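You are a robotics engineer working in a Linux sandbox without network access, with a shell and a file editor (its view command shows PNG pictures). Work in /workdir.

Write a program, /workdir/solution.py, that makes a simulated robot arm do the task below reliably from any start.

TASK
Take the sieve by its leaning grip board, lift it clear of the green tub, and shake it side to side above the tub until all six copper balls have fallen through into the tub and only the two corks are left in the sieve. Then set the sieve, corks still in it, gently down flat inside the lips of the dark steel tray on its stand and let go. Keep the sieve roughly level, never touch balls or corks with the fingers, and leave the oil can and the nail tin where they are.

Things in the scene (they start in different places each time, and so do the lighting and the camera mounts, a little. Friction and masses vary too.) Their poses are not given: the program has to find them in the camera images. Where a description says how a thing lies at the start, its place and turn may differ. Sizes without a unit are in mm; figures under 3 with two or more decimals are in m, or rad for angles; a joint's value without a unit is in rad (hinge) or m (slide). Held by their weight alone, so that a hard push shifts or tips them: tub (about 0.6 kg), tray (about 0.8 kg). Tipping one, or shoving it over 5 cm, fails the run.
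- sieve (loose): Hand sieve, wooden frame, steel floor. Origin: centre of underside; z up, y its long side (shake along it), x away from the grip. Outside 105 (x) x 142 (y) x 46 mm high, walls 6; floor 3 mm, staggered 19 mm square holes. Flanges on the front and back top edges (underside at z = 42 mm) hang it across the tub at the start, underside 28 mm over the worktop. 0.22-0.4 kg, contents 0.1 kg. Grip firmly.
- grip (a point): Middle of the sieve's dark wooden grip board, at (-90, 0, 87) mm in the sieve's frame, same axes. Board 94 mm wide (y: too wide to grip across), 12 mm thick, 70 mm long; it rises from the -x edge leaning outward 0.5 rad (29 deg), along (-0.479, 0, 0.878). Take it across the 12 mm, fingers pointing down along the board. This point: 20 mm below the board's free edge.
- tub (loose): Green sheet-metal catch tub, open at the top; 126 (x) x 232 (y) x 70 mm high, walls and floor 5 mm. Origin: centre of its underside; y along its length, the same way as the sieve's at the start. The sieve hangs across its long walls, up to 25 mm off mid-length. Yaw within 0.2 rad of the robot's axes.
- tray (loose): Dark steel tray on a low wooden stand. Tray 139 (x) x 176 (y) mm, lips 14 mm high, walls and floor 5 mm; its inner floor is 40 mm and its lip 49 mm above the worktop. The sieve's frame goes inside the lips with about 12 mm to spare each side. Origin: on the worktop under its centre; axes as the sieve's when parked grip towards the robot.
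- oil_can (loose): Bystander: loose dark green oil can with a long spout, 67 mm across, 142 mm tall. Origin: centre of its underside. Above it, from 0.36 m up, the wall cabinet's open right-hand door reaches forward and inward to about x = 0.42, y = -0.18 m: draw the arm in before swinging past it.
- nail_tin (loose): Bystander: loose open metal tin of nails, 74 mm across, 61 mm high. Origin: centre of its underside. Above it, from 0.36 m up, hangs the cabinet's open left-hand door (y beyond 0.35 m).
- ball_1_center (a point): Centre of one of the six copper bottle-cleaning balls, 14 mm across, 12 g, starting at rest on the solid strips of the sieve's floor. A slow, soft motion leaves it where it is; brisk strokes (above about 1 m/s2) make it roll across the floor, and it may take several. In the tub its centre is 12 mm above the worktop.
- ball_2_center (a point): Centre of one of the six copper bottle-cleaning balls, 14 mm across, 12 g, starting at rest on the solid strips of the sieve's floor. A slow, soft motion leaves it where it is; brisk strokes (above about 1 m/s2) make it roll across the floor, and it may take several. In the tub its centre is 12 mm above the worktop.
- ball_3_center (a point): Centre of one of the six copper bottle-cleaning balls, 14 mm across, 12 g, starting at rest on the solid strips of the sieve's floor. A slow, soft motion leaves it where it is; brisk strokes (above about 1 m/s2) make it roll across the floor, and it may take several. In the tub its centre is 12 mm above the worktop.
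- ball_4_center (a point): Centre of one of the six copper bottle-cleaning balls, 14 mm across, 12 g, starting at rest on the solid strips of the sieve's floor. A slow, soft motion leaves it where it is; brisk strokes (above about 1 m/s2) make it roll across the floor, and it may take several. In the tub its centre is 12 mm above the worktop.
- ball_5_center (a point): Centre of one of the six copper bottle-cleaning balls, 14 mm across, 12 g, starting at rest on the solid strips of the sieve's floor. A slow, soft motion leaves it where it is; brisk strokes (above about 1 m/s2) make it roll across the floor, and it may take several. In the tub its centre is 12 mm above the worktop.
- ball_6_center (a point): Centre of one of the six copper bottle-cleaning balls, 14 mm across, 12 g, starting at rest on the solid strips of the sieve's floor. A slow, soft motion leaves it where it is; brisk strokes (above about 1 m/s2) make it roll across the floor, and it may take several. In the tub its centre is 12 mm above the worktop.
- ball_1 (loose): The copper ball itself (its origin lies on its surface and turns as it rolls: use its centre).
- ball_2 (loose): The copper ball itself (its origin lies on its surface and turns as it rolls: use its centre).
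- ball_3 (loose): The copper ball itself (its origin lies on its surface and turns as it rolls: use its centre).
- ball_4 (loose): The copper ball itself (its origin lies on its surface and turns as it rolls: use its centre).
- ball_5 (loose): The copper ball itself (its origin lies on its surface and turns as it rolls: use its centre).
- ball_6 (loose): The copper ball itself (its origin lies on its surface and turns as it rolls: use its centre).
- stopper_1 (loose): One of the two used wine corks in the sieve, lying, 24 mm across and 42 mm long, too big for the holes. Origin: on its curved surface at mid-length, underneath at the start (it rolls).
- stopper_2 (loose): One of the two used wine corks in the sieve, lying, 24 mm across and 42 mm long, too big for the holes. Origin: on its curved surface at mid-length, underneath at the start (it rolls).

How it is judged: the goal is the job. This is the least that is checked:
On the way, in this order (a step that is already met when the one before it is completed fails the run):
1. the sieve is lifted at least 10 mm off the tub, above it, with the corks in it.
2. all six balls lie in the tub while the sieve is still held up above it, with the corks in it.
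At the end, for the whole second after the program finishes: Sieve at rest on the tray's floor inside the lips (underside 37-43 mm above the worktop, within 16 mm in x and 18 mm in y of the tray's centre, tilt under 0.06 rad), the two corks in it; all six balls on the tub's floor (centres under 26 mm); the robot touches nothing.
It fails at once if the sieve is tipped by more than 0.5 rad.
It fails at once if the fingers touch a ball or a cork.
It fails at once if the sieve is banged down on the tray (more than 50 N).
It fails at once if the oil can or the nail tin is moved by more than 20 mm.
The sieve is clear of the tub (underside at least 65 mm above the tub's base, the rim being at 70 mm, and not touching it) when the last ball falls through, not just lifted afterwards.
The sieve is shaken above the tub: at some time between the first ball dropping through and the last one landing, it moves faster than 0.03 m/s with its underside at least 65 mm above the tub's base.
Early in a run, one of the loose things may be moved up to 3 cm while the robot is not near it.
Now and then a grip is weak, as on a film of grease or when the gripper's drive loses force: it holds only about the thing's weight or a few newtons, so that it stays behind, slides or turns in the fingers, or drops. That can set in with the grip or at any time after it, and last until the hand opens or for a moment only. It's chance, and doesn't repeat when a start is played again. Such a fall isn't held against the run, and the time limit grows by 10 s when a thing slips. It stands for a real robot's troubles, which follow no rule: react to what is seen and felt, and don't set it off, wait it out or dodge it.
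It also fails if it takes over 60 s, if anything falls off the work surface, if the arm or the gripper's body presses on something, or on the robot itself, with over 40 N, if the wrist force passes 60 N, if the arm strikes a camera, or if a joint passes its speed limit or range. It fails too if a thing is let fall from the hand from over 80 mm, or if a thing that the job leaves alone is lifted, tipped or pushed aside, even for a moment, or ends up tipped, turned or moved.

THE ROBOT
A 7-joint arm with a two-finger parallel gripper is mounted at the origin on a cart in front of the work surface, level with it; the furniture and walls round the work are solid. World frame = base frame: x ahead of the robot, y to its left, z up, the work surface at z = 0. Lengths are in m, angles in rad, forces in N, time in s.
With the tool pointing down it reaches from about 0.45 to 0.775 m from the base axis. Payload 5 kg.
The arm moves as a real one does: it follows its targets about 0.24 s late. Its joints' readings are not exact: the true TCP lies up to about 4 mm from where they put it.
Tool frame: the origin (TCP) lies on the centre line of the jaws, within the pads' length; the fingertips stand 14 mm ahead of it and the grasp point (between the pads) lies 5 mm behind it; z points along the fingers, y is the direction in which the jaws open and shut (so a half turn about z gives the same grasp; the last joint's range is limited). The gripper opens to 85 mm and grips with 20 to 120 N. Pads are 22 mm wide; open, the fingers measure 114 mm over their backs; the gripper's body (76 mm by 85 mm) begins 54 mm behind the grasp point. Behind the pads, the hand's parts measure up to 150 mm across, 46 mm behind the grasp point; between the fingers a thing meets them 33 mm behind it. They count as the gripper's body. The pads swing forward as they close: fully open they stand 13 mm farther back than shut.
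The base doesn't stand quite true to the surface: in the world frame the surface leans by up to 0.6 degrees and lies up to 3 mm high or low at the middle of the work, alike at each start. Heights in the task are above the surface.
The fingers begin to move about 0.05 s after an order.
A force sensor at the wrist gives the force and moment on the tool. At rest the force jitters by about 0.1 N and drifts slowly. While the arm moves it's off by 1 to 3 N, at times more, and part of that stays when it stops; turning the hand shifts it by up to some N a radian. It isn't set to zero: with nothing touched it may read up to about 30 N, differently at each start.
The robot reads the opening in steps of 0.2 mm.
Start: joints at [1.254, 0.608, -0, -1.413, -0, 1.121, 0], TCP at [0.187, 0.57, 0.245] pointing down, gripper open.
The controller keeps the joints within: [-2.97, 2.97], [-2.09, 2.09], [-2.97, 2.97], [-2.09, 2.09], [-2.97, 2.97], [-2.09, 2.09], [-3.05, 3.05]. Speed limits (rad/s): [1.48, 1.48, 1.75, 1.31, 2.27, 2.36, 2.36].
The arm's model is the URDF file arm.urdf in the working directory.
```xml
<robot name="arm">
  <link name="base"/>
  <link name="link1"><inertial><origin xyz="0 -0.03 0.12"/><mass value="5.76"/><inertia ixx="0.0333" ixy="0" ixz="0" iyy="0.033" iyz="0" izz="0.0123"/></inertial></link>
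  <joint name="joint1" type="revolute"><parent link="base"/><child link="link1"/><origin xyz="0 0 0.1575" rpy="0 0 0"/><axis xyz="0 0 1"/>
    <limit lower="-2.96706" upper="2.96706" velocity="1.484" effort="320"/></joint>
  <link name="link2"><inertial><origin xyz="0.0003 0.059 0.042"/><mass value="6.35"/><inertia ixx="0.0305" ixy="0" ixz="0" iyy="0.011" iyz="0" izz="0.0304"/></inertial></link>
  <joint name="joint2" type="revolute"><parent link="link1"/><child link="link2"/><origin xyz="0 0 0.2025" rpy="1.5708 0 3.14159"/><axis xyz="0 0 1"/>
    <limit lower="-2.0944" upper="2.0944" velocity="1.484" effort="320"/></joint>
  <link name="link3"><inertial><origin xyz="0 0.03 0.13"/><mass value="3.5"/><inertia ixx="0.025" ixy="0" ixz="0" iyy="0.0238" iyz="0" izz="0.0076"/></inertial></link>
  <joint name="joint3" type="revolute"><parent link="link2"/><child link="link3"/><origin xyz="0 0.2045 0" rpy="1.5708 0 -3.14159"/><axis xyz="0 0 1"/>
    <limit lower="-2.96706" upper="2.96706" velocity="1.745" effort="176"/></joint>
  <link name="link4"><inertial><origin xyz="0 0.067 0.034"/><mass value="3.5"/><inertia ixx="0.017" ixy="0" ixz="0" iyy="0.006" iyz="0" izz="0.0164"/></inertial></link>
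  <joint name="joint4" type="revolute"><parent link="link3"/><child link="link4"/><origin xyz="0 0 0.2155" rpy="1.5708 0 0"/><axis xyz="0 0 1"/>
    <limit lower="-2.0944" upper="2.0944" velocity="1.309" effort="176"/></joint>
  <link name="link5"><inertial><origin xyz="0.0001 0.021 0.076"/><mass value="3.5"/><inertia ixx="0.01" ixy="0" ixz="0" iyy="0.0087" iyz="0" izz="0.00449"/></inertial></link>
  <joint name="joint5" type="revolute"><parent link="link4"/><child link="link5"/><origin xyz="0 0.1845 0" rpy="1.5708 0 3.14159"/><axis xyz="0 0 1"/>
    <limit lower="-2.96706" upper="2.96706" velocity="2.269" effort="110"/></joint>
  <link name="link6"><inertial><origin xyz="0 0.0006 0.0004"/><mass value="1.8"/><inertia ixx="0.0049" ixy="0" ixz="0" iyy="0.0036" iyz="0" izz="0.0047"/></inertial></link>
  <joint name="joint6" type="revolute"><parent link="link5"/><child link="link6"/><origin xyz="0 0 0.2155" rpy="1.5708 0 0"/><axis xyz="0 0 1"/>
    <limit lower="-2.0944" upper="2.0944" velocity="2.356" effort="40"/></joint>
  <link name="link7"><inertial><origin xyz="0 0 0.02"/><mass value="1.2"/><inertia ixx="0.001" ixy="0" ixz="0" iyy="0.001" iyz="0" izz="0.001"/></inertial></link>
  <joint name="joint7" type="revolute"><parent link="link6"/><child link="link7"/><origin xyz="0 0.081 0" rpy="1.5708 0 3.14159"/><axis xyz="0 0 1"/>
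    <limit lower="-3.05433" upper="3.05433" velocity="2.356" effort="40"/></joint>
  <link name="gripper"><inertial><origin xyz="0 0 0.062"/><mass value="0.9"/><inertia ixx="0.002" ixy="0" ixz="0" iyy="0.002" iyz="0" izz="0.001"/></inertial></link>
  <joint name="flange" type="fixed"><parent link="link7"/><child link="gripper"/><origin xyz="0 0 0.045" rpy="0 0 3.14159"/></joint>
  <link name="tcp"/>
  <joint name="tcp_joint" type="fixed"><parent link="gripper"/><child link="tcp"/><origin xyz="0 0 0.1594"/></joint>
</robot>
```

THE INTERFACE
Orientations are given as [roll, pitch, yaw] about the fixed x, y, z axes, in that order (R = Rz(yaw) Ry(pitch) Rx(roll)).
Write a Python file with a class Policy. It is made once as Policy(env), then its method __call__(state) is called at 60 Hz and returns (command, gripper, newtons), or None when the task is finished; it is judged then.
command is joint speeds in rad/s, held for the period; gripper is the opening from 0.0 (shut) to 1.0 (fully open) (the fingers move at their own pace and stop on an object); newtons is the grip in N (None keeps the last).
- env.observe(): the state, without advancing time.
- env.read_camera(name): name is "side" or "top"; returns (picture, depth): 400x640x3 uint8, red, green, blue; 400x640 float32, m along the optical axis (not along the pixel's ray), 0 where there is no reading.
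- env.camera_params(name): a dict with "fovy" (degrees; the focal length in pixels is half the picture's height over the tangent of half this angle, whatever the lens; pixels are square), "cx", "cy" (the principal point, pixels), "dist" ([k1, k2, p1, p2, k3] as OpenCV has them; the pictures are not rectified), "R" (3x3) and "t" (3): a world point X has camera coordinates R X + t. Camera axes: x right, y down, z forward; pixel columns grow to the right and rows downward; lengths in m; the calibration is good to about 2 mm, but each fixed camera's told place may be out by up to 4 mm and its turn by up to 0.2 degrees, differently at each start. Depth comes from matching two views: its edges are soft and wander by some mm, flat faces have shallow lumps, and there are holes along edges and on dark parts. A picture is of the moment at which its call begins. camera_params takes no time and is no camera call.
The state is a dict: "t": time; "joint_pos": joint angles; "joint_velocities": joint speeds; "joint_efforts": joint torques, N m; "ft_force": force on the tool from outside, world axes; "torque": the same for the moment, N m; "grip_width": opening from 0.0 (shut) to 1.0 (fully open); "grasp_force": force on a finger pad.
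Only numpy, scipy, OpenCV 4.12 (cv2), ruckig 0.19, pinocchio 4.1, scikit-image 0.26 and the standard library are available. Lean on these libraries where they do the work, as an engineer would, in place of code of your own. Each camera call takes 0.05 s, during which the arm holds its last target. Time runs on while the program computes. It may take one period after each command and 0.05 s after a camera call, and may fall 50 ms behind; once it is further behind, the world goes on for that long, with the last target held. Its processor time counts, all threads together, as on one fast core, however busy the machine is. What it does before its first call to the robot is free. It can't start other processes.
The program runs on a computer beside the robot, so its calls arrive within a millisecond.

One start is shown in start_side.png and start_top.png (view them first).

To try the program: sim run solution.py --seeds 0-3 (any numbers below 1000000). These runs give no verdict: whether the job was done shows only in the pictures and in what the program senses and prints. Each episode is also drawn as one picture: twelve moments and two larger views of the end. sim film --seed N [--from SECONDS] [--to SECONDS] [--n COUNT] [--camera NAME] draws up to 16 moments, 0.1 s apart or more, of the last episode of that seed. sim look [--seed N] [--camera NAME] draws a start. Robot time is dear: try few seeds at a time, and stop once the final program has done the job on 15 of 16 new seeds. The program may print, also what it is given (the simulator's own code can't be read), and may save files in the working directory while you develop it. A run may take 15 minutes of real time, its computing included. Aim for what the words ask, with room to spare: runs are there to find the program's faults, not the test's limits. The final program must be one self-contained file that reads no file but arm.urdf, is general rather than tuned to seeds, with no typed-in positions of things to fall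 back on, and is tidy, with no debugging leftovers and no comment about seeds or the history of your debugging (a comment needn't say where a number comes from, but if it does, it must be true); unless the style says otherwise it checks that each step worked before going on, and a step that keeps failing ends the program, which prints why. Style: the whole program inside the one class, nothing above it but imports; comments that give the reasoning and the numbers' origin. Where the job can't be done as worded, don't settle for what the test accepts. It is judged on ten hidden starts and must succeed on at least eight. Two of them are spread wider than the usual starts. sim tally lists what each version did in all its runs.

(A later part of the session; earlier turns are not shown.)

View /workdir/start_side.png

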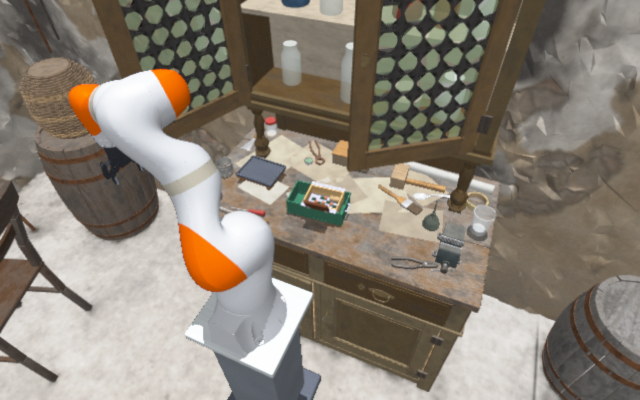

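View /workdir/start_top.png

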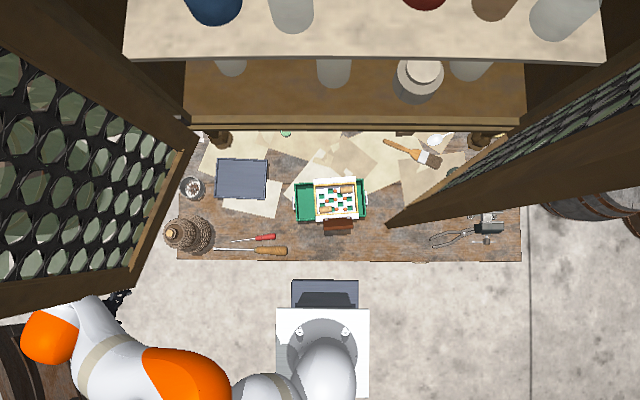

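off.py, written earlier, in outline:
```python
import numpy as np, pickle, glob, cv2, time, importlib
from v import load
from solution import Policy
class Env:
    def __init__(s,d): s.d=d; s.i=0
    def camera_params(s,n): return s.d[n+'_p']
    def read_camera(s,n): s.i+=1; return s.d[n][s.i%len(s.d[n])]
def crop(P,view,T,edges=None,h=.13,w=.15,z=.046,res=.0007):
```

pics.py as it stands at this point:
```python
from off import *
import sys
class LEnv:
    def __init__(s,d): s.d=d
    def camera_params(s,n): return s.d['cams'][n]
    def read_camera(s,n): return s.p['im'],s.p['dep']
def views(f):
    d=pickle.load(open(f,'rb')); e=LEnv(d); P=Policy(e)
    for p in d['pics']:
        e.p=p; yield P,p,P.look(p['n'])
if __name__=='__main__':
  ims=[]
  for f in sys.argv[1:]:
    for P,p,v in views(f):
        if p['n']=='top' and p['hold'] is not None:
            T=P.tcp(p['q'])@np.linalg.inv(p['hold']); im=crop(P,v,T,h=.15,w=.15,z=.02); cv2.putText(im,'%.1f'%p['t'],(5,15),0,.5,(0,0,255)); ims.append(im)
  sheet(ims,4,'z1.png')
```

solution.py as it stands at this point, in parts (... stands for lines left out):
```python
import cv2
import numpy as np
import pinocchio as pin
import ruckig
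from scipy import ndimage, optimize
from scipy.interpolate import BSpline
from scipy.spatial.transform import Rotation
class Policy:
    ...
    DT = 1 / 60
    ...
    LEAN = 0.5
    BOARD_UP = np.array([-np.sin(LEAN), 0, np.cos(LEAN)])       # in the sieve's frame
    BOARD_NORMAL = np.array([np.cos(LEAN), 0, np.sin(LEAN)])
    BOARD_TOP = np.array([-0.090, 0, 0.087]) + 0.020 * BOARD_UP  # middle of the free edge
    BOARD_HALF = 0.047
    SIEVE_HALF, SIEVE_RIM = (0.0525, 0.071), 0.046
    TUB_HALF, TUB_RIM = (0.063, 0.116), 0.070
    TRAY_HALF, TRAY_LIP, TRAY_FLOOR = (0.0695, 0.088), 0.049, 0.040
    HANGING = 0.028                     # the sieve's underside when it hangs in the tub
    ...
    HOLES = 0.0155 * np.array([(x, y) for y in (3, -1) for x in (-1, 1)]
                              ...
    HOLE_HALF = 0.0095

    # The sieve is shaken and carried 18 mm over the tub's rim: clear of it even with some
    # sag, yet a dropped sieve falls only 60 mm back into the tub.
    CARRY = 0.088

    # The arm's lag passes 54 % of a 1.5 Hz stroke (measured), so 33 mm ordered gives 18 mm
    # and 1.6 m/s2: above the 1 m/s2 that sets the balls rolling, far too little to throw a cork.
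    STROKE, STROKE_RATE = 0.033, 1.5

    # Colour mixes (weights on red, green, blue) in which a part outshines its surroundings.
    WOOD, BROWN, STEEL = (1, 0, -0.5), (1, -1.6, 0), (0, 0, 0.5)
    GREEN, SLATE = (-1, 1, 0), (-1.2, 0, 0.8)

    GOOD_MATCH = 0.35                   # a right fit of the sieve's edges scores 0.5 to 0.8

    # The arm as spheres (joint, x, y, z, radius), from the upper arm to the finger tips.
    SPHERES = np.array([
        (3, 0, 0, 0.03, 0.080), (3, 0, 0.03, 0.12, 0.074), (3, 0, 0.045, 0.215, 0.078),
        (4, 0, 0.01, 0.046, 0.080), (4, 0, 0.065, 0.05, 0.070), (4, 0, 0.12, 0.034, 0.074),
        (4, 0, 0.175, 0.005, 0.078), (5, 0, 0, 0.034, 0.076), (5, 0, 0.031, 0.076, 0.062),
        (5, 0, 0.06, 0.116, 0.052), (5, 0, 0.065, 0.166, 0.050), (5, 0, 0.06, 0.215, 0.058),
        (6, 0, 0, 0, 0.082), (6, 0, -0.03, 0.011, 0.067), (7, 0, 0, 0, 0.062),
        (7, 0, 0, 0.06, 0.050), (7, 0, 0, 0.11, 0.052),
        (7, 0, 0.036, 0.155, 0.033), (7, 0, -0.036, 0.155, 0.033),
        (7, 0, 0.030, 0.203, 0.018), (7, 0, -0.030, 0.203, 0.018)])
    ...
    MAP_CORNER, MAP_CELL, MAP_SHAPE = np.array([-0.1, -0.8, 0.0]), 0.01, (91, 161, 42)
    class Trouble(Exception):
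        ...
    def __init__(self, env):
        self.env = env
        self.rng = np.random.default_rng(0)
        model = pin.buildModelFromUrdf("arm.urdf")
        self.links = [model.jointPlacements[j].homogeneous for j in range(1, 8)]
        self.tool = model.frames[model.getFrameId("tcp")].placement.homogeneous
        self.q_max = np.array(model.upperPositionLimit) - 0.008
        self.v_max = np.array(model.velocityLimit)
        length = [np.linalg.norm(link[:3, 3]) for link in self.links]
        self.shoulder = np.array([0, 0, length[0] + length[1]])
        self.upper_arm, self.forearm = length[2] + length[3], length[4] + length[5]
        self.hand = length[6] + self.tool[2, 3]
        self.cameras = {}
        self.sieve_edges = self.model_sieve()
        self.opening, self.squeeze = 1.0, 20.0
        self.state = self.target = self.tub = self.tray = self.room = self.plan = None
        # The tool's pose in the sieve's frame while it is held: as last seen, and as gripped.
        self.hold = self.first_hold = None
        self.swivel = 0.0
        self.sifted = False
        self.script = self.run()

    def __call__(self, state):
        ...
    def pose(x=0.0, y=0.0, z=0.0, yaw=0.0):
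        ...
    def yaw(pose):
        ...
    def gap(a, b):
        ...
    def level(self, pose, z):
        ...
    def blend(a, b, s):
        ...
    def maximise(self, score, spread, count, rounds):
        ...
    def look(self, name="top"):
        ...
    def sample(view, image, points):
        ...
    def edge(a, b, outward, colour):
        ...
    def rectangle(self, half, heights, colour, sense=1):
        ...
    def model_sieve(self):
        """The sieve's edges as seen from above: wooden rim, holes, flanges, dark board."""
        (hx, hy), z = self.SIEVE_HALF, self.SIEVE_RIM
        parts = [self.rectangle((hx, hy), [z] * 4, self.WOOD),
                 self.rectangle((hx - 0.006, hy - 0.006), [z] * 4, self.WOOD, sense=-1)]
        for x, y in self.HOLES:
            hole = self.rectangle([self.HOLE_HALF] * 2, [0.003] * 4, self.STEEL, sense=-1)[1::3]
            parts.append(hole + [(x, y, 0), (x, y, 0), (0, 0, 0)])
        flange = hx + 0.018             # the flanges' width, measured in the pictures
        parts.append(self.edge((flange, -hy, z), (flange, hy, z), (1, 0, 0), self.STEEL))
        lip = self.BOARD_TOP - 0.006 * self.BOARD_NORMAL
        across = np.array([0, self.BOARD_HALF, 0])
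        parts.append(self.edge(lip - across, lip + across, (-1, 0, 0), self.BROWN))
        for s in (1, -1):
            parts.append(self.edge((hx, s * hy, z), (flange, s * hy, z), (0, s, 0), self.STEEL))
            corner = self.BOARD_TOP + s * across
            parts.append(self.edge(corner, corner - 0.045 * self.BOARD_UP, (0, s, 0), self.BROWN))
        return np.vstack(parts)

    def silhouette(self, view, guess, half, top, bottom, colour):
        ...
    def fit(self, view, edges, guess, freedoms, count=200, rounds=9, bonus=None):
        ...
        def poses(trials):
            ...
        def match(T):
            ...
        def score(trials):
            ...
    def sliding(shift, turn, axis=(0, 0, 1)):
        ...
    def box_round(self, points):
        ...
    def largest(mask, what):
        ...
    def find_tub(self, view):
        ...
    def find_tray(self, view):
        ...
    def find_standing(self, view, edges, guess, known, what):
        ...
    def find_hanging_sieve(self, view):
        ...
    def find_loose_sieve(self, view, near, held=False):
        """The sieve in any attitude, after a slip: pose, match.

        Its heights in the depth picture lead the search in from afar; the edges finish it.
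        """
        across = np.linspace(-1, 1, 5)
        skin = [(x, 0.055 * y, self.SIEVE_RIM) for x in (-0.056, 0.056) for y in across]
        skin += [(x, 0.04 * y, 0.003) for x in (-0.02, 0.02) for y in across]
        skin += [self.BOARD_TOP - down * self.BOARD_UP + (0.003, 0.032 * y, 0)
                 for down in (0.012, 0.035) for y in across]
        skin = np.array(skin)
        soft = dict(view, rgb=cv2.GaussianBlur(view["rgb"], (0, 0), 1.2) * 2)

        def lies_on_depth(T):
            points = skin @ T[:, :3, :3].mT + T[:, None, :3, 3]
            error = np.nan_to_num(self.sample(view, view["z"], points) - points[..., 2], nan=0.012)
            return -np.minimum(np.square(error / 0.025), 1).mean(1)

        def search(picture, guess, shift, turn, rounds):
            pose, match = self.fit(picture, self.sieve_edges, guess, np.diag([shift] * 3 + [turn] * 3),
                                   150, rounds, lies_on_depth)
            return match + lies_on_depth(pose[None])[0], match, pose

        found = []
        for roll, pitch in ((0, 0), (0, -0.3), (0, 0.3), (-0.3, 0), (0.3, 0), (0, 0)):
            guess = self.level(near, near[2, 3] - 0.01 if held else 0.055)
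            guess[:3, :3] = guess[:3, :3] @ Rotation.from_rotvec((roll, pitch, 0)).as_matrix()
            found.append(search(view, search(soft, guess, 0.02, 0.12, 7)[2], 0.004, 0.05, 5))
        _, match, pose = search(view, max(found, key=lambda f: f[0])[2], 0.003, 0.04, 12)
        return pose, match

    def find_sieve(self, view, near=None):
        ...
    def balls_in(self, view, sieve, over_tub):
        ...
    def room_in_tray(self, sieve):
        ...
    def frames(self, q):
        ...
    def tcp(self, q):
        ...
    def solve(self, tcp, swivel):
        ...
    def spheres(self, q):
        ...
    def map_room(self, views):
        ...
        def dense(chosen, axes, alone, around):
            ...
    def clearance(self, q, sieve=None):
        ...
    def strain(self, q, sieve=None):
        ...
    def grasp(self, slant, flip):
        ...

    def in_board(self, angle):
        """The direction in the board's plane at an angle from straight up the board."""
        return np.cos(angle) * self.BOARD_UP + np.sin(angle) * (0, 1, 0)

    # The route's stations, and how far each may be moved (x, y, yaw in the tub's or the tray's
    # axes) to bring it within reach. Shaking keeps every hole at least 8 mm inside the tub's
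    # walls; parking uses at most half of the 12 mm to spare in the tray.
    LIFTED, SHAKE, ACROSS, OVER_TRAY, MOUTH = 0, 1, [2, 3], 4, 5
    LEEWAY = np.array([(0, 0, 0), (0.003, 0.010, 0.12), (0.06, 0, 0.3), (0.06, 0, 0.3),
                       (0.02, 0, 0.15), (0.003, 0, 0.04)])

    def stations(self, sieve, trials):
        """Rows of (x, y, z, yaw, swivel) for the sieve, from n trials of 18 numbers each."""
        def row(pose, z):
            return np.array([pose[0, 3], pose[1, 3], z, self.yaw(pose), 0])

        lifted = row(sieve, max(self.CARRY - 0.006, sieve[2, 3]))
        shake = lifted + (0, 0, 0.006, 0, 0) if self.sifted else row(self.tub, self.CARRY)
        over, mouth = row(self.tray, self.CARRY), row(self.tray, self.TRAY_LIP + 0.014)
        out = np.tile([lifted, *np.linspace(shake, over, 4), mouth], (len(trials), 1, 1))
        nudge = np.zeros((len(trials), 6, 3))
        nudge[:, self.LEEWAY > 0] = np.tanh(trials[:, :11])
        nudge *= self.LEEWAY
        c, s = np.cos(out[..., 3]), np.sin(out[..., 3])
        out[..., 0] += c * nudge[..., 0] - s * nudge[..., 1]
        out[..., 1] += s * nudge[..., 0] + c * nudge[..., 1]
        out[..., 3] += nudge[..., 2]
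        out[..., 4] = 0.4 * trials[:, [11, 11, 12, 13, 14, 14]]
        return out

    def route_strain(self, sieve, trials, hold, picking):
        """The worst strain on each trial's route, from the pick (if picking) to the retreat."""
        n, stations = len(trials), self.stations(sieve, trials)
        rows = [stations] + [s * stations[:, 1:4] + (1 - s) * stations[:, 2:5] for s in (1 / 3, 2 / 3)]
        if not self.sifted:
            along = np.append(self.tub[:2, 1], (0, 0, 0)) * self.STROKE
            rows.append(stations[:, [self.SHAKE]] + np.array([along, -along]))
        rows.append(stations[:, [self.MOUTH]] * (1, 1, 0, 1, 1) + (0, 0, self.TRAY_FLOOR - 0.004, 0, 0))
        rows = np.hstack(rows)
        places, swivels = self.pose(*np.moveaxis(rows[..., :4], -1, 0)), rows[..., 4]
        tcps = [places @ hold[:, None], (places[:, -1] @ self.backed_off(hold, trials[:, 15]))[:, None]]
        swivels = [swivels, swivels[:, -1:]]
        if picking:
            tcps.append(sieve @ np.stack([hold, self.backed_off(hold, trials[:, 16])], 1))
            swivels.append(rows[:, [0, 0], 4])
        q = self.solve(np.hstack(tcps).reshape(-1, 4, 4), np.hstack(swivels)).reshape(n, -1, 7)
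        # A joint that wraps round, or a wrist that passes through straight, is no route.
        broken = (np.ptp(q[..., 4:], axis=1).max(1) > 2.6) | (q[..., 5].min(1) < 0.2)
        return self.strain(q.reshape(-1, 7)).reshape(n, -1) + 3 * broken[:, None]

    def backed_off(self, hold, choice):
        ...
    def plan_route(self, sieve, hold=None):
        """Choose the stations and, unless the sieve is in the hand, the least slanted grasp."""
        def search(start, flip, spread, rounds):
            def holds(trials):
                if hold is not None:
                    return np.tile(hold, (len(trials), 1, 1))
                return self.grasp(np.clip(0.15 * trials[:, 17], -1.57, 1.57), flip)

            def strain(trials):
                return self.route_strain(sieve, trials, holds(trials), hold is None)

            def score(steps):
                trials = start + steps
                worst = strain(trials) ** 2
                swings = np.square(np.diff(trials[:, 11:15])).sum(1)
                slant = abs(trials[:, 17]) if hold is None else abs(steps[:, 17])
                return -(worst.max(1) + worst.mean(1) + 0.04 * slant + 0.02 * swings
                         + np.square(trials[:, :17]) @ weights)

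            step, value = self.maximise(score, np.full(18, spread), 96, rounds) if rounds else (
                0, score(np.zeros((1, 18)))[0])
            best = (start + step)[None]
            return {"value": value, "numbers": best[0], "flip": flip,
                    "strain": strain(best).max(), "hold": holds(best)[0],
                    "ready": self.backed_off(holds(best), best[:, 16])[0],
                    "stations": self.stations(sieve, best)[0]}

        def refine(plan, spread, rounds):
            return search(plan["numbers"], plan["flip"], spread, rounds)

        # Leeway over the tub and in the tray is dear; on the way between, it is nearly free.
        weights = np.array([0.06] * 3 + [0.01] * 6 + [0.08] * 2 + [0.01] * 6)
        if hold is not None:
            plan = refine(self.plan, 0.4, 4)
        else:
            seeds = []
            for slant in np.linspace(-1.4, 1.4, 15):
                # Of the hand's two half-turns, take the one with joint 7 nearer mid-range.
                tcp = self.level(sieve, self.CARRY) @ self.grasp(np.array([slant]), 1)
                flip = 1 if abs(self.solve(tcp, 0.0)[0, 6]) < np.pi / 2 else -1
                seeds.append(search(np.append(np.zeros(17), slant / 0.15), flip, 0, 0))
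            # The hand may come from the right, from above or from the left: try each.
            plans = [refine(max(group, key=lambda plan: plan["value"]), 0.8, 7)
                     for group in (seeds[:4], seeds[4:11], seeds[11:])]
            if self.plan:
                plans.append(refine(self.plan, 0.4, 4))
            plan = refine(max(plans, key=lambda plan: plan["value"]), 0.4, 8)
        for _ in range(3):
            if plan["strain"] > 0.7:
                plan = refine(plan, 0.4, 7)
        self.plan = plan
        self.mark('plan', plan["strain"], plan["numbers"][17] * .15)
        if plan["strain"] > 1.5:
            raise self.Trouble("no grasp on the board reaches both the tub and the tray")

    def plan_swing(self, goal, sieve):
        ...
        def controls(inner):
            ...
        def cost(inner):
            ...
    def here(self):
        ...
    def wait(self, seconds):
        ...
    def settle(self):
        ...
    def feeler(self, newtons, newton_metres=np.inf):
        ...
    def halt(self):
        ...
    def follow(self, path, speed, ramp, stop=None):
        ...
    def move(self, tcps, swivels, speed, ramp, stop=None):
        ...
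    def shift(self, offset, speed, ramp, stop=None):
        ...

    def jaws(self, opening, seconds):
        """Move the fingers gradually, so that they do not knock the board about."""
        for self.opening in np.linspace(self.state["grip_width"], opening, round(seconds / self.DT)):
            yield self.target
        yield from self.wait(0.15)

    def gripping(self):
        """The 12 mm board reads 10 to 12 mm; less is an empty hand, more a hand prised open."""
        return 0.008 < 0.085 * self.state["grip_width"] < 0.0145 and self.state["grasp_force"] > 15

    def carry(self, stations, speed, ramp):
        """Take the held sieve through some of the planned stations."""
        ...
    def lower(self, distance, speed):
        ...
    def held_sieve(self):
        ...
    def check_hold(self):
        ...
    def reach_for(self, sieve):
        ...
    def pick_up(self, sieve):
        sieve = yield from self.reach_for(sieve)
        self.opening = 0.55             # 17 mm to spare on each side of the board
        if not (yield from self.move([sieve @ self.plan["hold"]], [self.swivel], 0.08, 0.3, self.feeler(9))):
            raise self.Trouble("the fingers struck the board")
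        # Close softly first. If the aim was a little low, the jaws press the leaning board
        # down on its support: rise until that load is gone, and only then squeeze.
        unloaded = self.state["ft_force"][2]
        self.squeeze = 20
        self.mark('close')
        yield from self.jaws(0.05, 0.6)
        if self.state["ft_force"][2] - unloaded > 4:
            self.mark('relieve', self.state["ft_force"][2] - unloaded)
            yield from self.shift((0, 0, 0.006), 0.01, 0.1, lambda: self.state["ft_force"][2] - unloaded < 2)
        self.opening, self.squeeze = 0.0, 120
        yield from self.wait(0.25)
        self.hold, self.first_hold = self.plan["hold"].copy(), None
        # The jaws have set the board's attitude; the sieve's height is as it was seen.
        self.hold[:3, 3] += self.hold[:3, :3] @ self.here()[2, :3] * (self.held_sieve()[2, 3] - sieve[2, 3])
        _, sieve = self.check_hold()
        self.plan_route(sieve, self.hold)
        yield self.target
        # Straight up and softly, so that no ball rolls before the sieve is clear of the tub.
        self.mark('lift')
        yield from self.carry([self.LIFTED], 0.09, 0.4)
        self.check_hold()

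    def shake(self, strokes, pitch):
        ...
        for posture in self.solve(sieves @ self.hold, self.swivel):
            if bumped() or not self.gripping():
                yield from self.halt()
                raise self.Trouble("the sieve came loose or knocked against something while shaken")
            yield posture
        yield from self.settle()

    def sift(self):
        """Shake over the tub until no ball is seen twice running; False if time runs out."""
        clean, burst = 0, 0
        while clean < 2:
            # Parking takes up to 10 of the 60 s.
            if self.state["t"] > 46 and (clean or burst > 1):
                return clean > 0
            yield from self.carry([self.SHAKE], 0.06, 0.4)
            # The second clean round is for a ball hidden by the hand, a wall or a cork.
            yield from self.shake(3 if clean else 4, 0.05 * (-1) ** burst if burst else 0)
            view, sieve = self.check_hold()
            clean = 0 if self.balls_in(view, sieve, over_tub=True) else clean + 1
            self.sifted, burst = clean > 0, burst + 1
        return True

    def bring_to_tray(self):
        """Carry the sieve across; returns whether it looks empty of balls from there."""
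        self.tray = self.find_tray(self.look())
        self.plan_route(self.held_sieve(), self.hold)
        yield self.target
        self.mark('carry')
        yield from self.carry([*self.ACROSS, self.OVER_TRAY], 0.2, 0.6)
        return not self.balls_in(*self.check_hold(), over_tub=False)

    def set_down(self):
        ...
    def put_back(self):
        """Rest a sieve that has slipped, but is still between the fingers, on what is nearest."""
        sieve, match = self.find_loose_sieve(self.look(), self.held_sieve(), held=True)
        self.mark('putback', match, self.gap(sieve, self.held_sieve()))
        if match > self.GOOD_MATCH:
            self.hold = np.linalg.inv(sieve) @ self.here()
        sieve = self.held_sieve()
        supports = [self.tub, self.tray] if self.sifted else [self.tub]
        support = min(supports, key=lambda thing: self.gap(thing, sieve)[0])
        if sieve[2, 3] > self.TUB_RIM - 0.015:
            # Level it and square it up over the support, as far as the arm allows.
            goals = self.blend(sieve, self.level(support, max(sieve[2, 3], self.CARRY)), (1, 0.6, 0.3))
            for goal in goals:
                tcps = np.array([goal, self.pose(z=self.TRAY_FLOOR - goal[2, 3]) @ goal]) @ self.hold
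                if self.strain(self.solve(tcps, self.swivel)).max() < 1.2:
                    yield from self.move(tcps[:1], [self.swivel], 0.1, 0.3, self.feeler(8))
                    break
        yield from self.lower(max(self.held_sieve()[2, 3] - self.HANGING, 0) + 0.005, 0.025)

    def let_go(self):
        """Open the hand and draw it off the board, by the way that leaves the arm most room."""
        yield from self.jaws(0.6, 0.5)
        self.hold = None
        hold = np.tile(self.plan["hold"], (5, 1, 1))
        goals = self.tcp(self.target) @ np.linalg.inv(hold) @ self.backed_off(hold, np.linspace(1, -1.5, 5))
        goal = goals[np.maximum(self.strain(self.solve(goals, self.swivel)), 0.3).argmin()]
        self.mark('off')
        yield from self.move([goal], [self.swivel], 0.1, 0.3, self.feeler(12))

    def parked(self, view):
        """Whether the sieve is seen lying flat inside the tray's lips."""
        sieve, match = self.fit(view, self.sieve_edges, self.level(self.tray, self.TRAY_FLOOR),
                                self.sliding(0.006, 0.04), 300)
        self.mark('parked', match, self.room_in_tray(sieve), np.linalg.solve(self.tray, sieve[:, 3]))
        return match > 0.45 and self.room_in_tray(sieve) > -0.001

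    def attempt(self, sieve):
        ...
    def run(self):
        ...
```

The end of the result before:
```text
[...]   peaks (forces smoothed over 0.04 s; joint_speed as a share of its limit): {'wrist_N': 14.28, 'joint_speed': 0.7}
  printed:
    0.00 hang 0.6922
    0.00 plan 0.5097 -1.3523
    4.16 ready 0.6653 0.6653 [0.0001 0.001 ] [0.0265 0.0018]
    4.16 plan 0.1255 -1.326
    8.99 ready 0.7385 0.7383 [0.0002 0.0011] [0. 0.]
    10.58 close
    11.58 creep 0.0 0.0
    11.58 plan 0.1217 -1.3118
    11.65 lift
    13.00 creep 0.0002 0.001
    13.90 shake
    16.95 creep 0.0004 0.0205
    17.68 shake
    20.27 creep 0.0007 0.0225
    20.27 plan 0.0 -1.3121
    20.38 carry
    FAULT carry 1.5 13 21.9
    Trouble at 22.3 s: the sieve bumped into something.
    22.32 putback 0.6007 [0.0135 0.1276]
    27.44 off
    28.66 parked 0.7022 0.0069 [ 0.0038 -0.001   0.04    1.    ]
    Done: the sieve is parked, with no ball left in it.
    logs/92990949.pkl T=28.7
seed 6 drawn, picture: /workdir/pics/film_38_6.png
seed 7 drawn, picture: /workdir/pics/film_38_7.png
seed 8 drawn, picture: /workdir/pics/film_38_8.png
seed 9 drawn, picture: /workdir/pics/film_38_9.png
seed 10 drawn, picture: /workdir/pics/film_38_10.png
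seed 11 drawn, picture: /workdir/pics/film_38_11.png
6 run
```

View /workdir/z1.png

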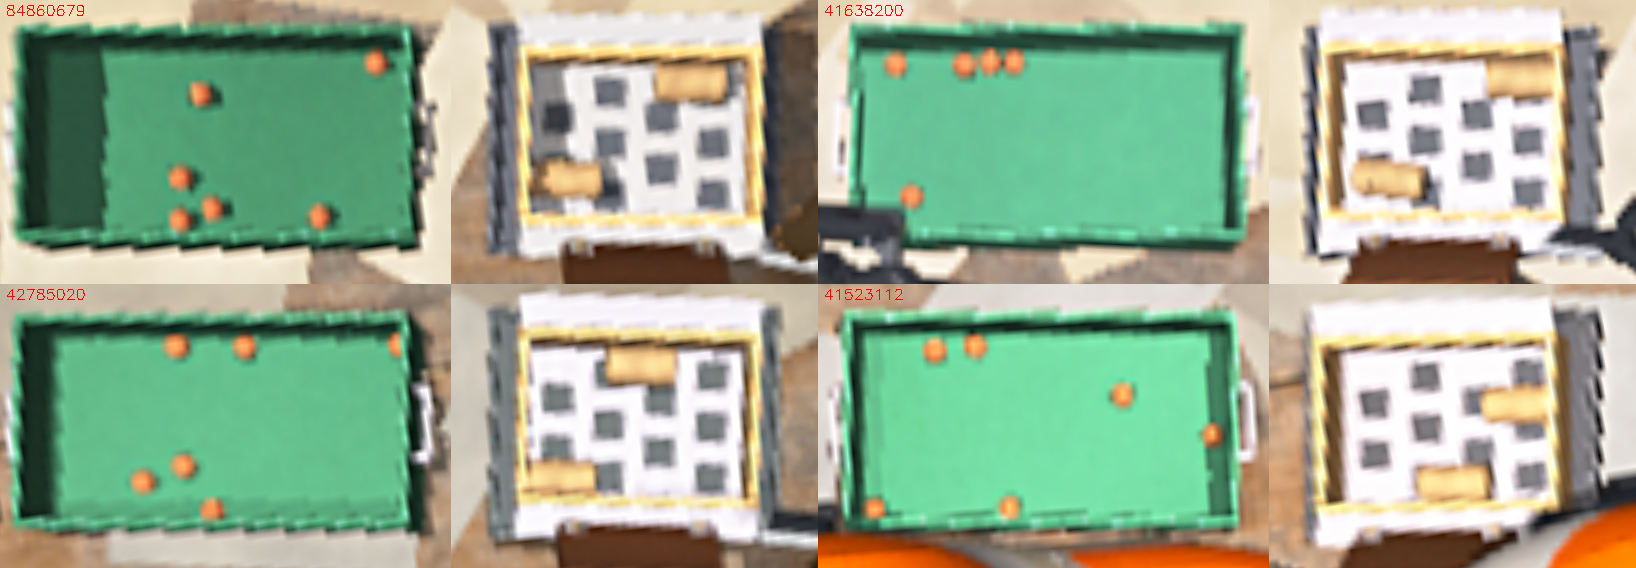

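```bash
cd /workdir; python3 - <<'E'
s=open('part2.py').read()
s=s.replace("""    LEEWAY = np.array([(0, 0, 0), (0.003, 0.010, 0.12), (0.06, 0, 0.3), (0.06, 0, 0.3),
                       (0.02, 0, 0.15), (0.003, 0, 0.04)])
""","""    LEEWAY = np.array([(0, 0, 0.05), (0.003, 0.010, 0.12), (0.06, 0, 0.3), (0.06, 0, 0.3),
                       (0.02, 0, 0.15), (0.002, 0.003, 0.07)])
    # A trial route is 21 numbers: the leeway used, the elbow's swivel along the way, the
    # directions of backing off at the tray and at the pick, and the hand's slant.
    NUDGES, SWIVELS, LEAVE, ARRIVE, SLANT = slice(0, 13), slice(13, 18), 18, 19, 20
    SLANT_STEP = 0.15
""")
s=s.replace("parking uses at most half of the 12 mm to spare in the tray","parking uses at most 7 of the 12 mm to spare in the tray")
s=s.replace("from n trials of 18 numbers each","for each of n trial routes")
s=s.replace("np.tanh(trials[:, :11])","np.tanh(trials[:, self.NUDGES])").replace("0.4 * trials[:, [11, 11, 12, 13, 14, 14]]","0.4 * trials[:, self.SWIVELS][:, [0, 1, 2, 3, 4, 4]]")
s=s.replace("trials[:, 15]","trials[:, self.LEAVE]").replace("trials[:, 16]","trials[:, self.ARRIVE]").replace("best[:, 16]","best[:, self.ARRIVE]")
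s=s.replace("0.15 * trials[:, 17]","self.SLANT_STEP * trials[:, self.SLANT]").replace("[:, 17]","[:, self.SLANT]").replace("trials[:, 11:15]","trials[:, self.SWIVELS]").replace("trials[:, :17]","trials[:, :self.SLANT]")
s=s.replace("np.full(18, spread)","np.full(21, spread)").replace("np.zeros((1, 18))","np.zeros((1, 21))").replace("np.zeros(17), slant / 0.15","np.zeros(20), slant / self.SLANT_STEP").replace('["numbers"][17]','["numbers"][20]')
s=s.replace("[0.06] * 3 + [0.01] * 6 + [0.08] * 2 + [0.01] * 6","[0.1] + [0.06] * 3 + [0.01] * 6 + [0.08] * 3 + [0.01] * 7")
open('part2.py','w').write(s)
E
cat part[123].py > solution.py
cat > off5.py <<'E'
from off import *
from multiprocessing import Pool
Policy.mark=lambda s,*a:None
D=load()
def job(i):
    r=np.random.default_rng(i); d=D[i%26]
    P=Policy(Env(d)); P.target=d['st']['joint_pos']; v=P.look(); P.tub=P.find_tub(v); P.tray=P.find_tray(v); P.map_room([v,P.look('side')])
    while 1:
        a=r.uniform((.49,-.15,-.2),(.63,.28,.2)); b=r.uniform((.44,-.2,-.22),(.62,.31,.22))
        if abs(a[1]-b[1])>.24: break
    P.tub=P.pose(a[0],a[1],0,a[2]); P.tray=P.pose(b[0],b[1],0,b[2]); sv=P.tub@P.pose(0,r.uniform(-.025,.025),.028)
    t=time.process_time(); msg=''
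    try:
        P.plan_route(sv); P.plan_swing(P.solve((sv@P.plan['ready'])[None],P.plan['stations'][0,4])[0],sv)
    except P.Trouble as e: msg=str(e)
    t=time.process_time()-t; p=P.plan; st=P.route_strain(sv,p['numbers'][None],p['hold'][None],True)[0]
    return p['strain'],t,a,b,np.degrees(p['numbers'][-1]*.15),msg,st
if __name__=='__main__':
    np.set_printoptions(linewidth=220,suppress=True,precision=2)
    R=Pool(4).map(job,range(160)); s=np.array([r[0] for r in R])
    print([(x,(s>x).mean()) for x in(.5,1,1.2,1.5,2)],np.mean([r[1] for r in R]),max(r[1] for r in R))
    for r in R:
        if r[0]>1.2 or r[5]: print('%.2f'%r[0],r[2],r[3],round(r[4]),r[5][:10],r[6].round(1))
E
OMP_NUM_THREADS=1 OPENBLAS_NUM_THREADS=1 python3 off5.py
cat > off6.py <<'E'
from off import *
Policy.mark=lambda s,*a:None
# per-part offsets of the sieve model in level pictures
out=[]
for d in load():
    P=Policy(Env(d)); v=P.look(); P.tub=P.find_tub(v); T,_=P.find_hanging_sieve(v); E=P.sieve_edges; c=E[:,:2].mean(1); n=E[:,1]-E[:,0]
    parts={'far flange':c[:,0]>.069,'board lip':(c[:,2]>.09)&(abs(n[:,0])>1e-3),'holes':c[:,2]<.01,'rim':(abs(c[:,2]-.046)<1e-3)&(abs(c[:,0])<.053)}
    row=[]
    for k,m in parts.items():
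        dx=np.linspace(-.004,.004,33); X=np.vstack([E[m,0],E[m,1]])[None]+dx[:,None,None]*(1,0,0); s=P.sample(v,v['rgb'],X@T[:3,:3].T+T[:3,3]); N=m.sum()
        sc=np.einsum('pnc,nc->p',s[:,:N]-s[:,N:],E[m,2]); w=np.maximum(sc-.7*sc.max(),0); row.append((w@dx)/w.sum()*1e3)
    for pts in([(x,y,.046) for x in(.056,) for y in(-.05,0,.05)],[(-.056,y,.046) for y in(-.05,0,.05)],[(x,y,.003) for x in(-.02,.02) for y in(-.04,0,.04)],[P.BOARD_TOP-.012*P.BOARD_UP+(.003,y,0) for y in(-.03,0,.03)],[P.BOARD_TOP-.035*P.BOARD_UP+(.003,y,0) for y in(-.03,0,.03)]):
        X=np.array(pts)@T[:3,:3].T+T[:3,3]; row.append(np.nanmean(P.sample(v,v['z'],X[None])-X[:,2])*1e3)
    out.append(row)
print(list(parts),'z: far, near, floor, board hi, lo'); print(np.nanmean(out,0).round(1),np.nanstd(out,0).round(1))
E
python3 off6.py 2>/dev/null
```

```text
[(0.5, np.float64(0.7375)), (1, np.float64(0.06875)), (1.2, np.float64(0.0375)), (1.5, np.float64(0.0375)), (2, np.float64(0.01875))] 0.7524689849187499 1.1504639589999996
1.78 [ 0.62 -0.12  0.07] [ 0.53  0.15 -0.2 ] -74 no grasp o [0.1 0.  0.  0.  0.5 1.8 0.  0.  0.2 0.  0.  0.  0.  0.  0.7 0.5 1.8 0.4]
2.73 [ 0.61 -0.14 -0.01] [ 0.45  0.23 -0.11] 66 no grasp o [0.  0.  0.  0.  2.7 2.6 0.  0.  1.9 0.  0.  1.  0.  0.  2.6 2.7 0.  0. ]
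1.62 [ 0.49  0.25 -0.17] [ 0.62 -0.14 -0.17] -89 no grasp o [1.6 0.7 0.6 0.  0.3 1.6 1.  0.  0.  0.8 0.1 0.  0.5 0.7 1.6 0.3 0.9 0.5]
3.15 [ 0.59 -0.01  0.07] [ 0.44  0.26 -0.21] 55 no grasp o [0.  0.  0.  1.6 3.1 3.1 0.  1.  3.  0.  0.3 2.7 0.  0.  3.  3.1 0.  0.1]
3.48 [ 0.5  -0.08  0.05] [ 0.46  0.3  -0.19] 77 no grasp o [0.  0.  0.  0.4 2.9 3.5 0.  0.2 1.8 0.  0.1 1.3 0.  0.  3.5 2.6 0.1 0. ]
1.76 [ 0.49  0.24 -0.03] [ 0.53 -0.18  0.2 ] -78 no grasp o [1.7 0.4 1.  0.  0.  0.9 0.4 0.  0.  0.5 1.  0.  0.6 0.1 1.8 0.4 0.7 0.5]
['far flange', 'board lip', 'holes', 'rim'] z: far, near, floor, board hi, lo
[ 0.6  2.4 -0.1 -0.5 -4.8 -2.1 -2.4  0.6 10.6] [0.5 0.4 0.3 0.2 2.5 2.5 2.5 2.6 4.6]
```

```bash
cd /workdir; python3 - <<'E'
s=open('part1.py').read()
s=s.replace("""        lip = self.BOARD_TOP - 0.006 * self.BOARD_NORMAL
""","""        # The board's outer edge shows 2.5 mm inside its nominal place (measured likewise).
        lip = self.BOARD_TOP - 0.006 * self.BOARD_NORMAL + (0.0025, 0, 0)
""")
s=s.replace("""        skin = [(x, 0.055 * y, self.SIEVE_RIM) for x in (-0.056, 0.056) for y in across]
        skin += [(x, 0.04 * y, 0.003) for x in (-0.02, 0.02) for y in across]
        skin += [self.BOARD_TOP - down * self.BOARD_UP + (0.003, 0.032 * y, 0)
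                 for down in (0.012, 0.035) for y in across]
""","""        # Flanges, floor and board; soft depth edges make the first two read 3 mm low.
        skin = [(x, 0.055 * y, self.SIEVE_RIM - 0.003) for x in (-0.056, 0.056) for y in across]
        skin += [(x, 0.04 * y, 0) for x in (-0.02, 0.02) for y in across]
        skin += [self.BOARD_TOP - down * self.BOARD_UP + (0.003, 0.032 * y, 0)
                 for down in (0.006, 0.016) for y in across]
""")
s=s.replace("search(soft, guess, 0.02, 0.12, 7)","search(soft, guess, 0.028, 0.12, 8)")
s=s.replace("""        self.sifted = False
""","""        self.at_board = self.sifted = False
""")
open('part1.py','w').write(s)
s=open('part2.py').read()
s=s.replace('plan["strain"] > 1.5','plan["strain"] > 1.8')
s=s.replace("""        if plan["strain"] > 1.8:""","""        # The spheres are about 10 mm larger than the arm, so 1.8 is where it would touch.
        if plan["strain"] > 1.8:""")
s=s.replace("""            if self.plan:
                plans.append(refine(self.plan, 0.4, 4))
""","""            if self.plan:               # keeping to the last plan saves a long swing
                plans.append(refine(self.plan, 0.4, 4))
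                plans[-1]["value"] += 0.5
""")
open('part2.py','w').write(s)
s=open('part3.py').read()
s=s.replace("""        self.opening = 0.55             # 17""","""        self.at_board = True
        self.opening = 0.55             # 17""")
s=s.replace("""        self.hold = None
        hold =""","""        self.hold, self.at_board = None, False
        hold =""")
s=s.replace("""        if match > self.GOOD_MATCH:
            self.hold = np.linalg.inv(sieve) @ self.here()
""","""        if match > self.GOOD_MATCH:
            self.hold = np.linalg.inv(sieve) @ self.here()
        if self.gap(self.hold, self.plan["hold"])[0] > 0.04:
            return                      # it has fallen clear of the pads
""")
a=s.index("    def parked(")
s=s[:a]+'''    def find_parked_sieve(self, view):
        """The sieve's pose if it is seen lying flat inside the tray's lips, else None."""
        sieve, match = self.fit(view, self.sieve_edges, self.level(self.tray, self.TRAY_FLOOR),
                                self.sliding(0.006, 0.04), 300)
        self.mark('parked', match, self.room_in_tray(sieve), np.linalg.solve(self.tray, sieve[:, 3]))
        return sieve if match > self.GOOD_MATCH and self.room_in_tray(sieve) > 0 else None

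    def attempt(self, sieve):
        """Everything from the reach to the touch-down on the tray."""
        yield from self.pick_up(sieve)
        while True:
            if not self.sifted:
                yield from self.sift()
            # Over the tray no ball shows through the holes, so this look is the surest.
            self.sifted = yield from self.bring_to_tray()
            if self.sifted or self.state["t"] > self.LAST_SHAKE:
                break
            yield from self.carry([*self.ACROSS[::-1], self.SHAKE], 0.2, 0.6)
        yield from self.set_down()

    def run(self):
        """The whole job, as a generator of joint targets; a failed attempt starts afresh."""
        try:
            view = self.look()
            self.tub, self.tray = self.find_tub(view), self.find_tray(view)
            sieve = self.find_sieve(view)
            self.map_room([view, self.look("side")])
            for _ in range(4):
                try:
                    yield from self.attempt(sieve)
                except self.Trouble as trouble:
                    print(f"Trouble at {self.state['t']:.1f} s: {trouble}.")
                    if self.hold is not None and self.width() > 0.008:
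                        yield from self.put_back()
                if self.hold is not None:
                    sieve = self.held_sieve()
                if self.at_board:
                    yield from self.let_go()
                view = self.look()
                parked = self.find_parked_sieve(view)
                if parked is None:
                    self.tub, self.tray = self.find_tub(view), self.find_tray(view)
                    sieve = self.find_sieve(view, sieve)
                    continue
                sieve, self.sifted = parked, not self.balls_in(view, parked, over_tub=False)
                if self.sifted:
                    print("Done: the sieve is parked, and no ball is seen in it.")
                    return
                if self.state["t"] > self.LAST_SHAKE:
                    raise self.Trouble("a ball is still in the parked sieve, and time is up")
            raise self.Trouble("four attempts have failed")
        except self.Trouble as trouble:
            print(f"Giving up: {trouble}.")
'''
a=s.index("    def sift(");b=s.index("    def bring_to_tray")
s=s[:a]+'''    def sift(self):
        """Shake over the tub until two looks running show no ball, or time is up."""
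        clean, bursts = 0, 0
        while clean < 2 and (bursts == 0 or self.state["t"] < self.LAST_SHAKE):
            yield from self.carry([self.SHAKE], 0.06, 0.4)
            # The second clean round is for a ball hidden by the hand, a wall or a cork.
            yield from self.shake(3 if clean else 4, 0.05 * (-1) ** bursts if bursts else 0)
            clean = 0 if self.balls_in(*self.check_hold(), over_tub=True) else clean + 1
            self.sifted, bursts = clean > 0, bursts + 1

'''+s[b:]
s=s.replace("""    def gripping(self):""","""    def width(self):
        return 0.085 * self.state["grip_width"]

    def gripping(self):""").replace('0.008 < 0.085 * self.state["grip_width"] <','0.008 < self.width() <')
open('part3.py','w').write(s)
s=open('part1.py').read()
s=s.replace("""STROKE_RATE = 0.033, 1.5
""","""STROKE_RATE = 0.033, 1.5
    LAST_SHAKE = 44                     # s; a last burst and parking take up to 14 of the 60
""")
open('part1.py','w').write(s)
E
cat part[123].py > solution.py
cat > off7.py <<'E'
from pics import *
Policy.mark=lambda s,*a:None
r=np.random.default_rng(0); bad=n=0
for f in sorted(glob.glob('logs/*.pkl')):
    V=list(views(f)); tub,tray=V[4][1]['tub'],V[4][1]['tray']; P,p,v=V[2]; e=[]
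    for k in range(8):
        a=r.uniform(0,6.3); d=P.pose(.031*np.cos(a),.031*np.sin(a)); P.tub,P.tray=d@tub@P.pose(yaw=r.uniform(-.05,.05)),d@tray@P.pose(yaw=r.uniform(-.05,.05))
        e.append([P.gap(P.find_tub(v),tub)[0],P.gap(P.find_tray(v),tray)[0]])
    print(f,(np.sort(e,0)[-2:].T*1e3).round(1).tolist())
E
OMP_NUM_THREADS=1 python3 off7.py
```

```text
logs/19435038.pkl [[0.3, 0.3], [0.1, 0.1]]
logs/36811711.pkl [[0.3, 0.3], [0.1, 0.2]]
logs/41523112.pkl [[0.2, 0.2], [0.1, 0.2]]
logs/41638200.pkl [[0.1, 0.1], [0.2, 0.2]]
logs/42785020.pkl [[0.4, 0.4], [0.1, 0.2]]
logs/45904661.pkl [[0.2, 0.2], [0.1, 0.1]]
logs/51678729.pkl [[0.1, 0.2], [0.1, 0.1]]
logs/51689880.pkl [[0.2, 0.3], [0.4, 0.4]]
logs/73266568.pkl [[0.3, 0.3], [0.1, 0.2]]
logs/83187199.pkl [[0.2, 0.2], [0.2, 0.2]]
logs/84860679.pkl [[0.3, 0.3], [0.2, 0.2]]
logs/92990949.pkl [[0.3, 0.3], [0.2, 0.4]]
```

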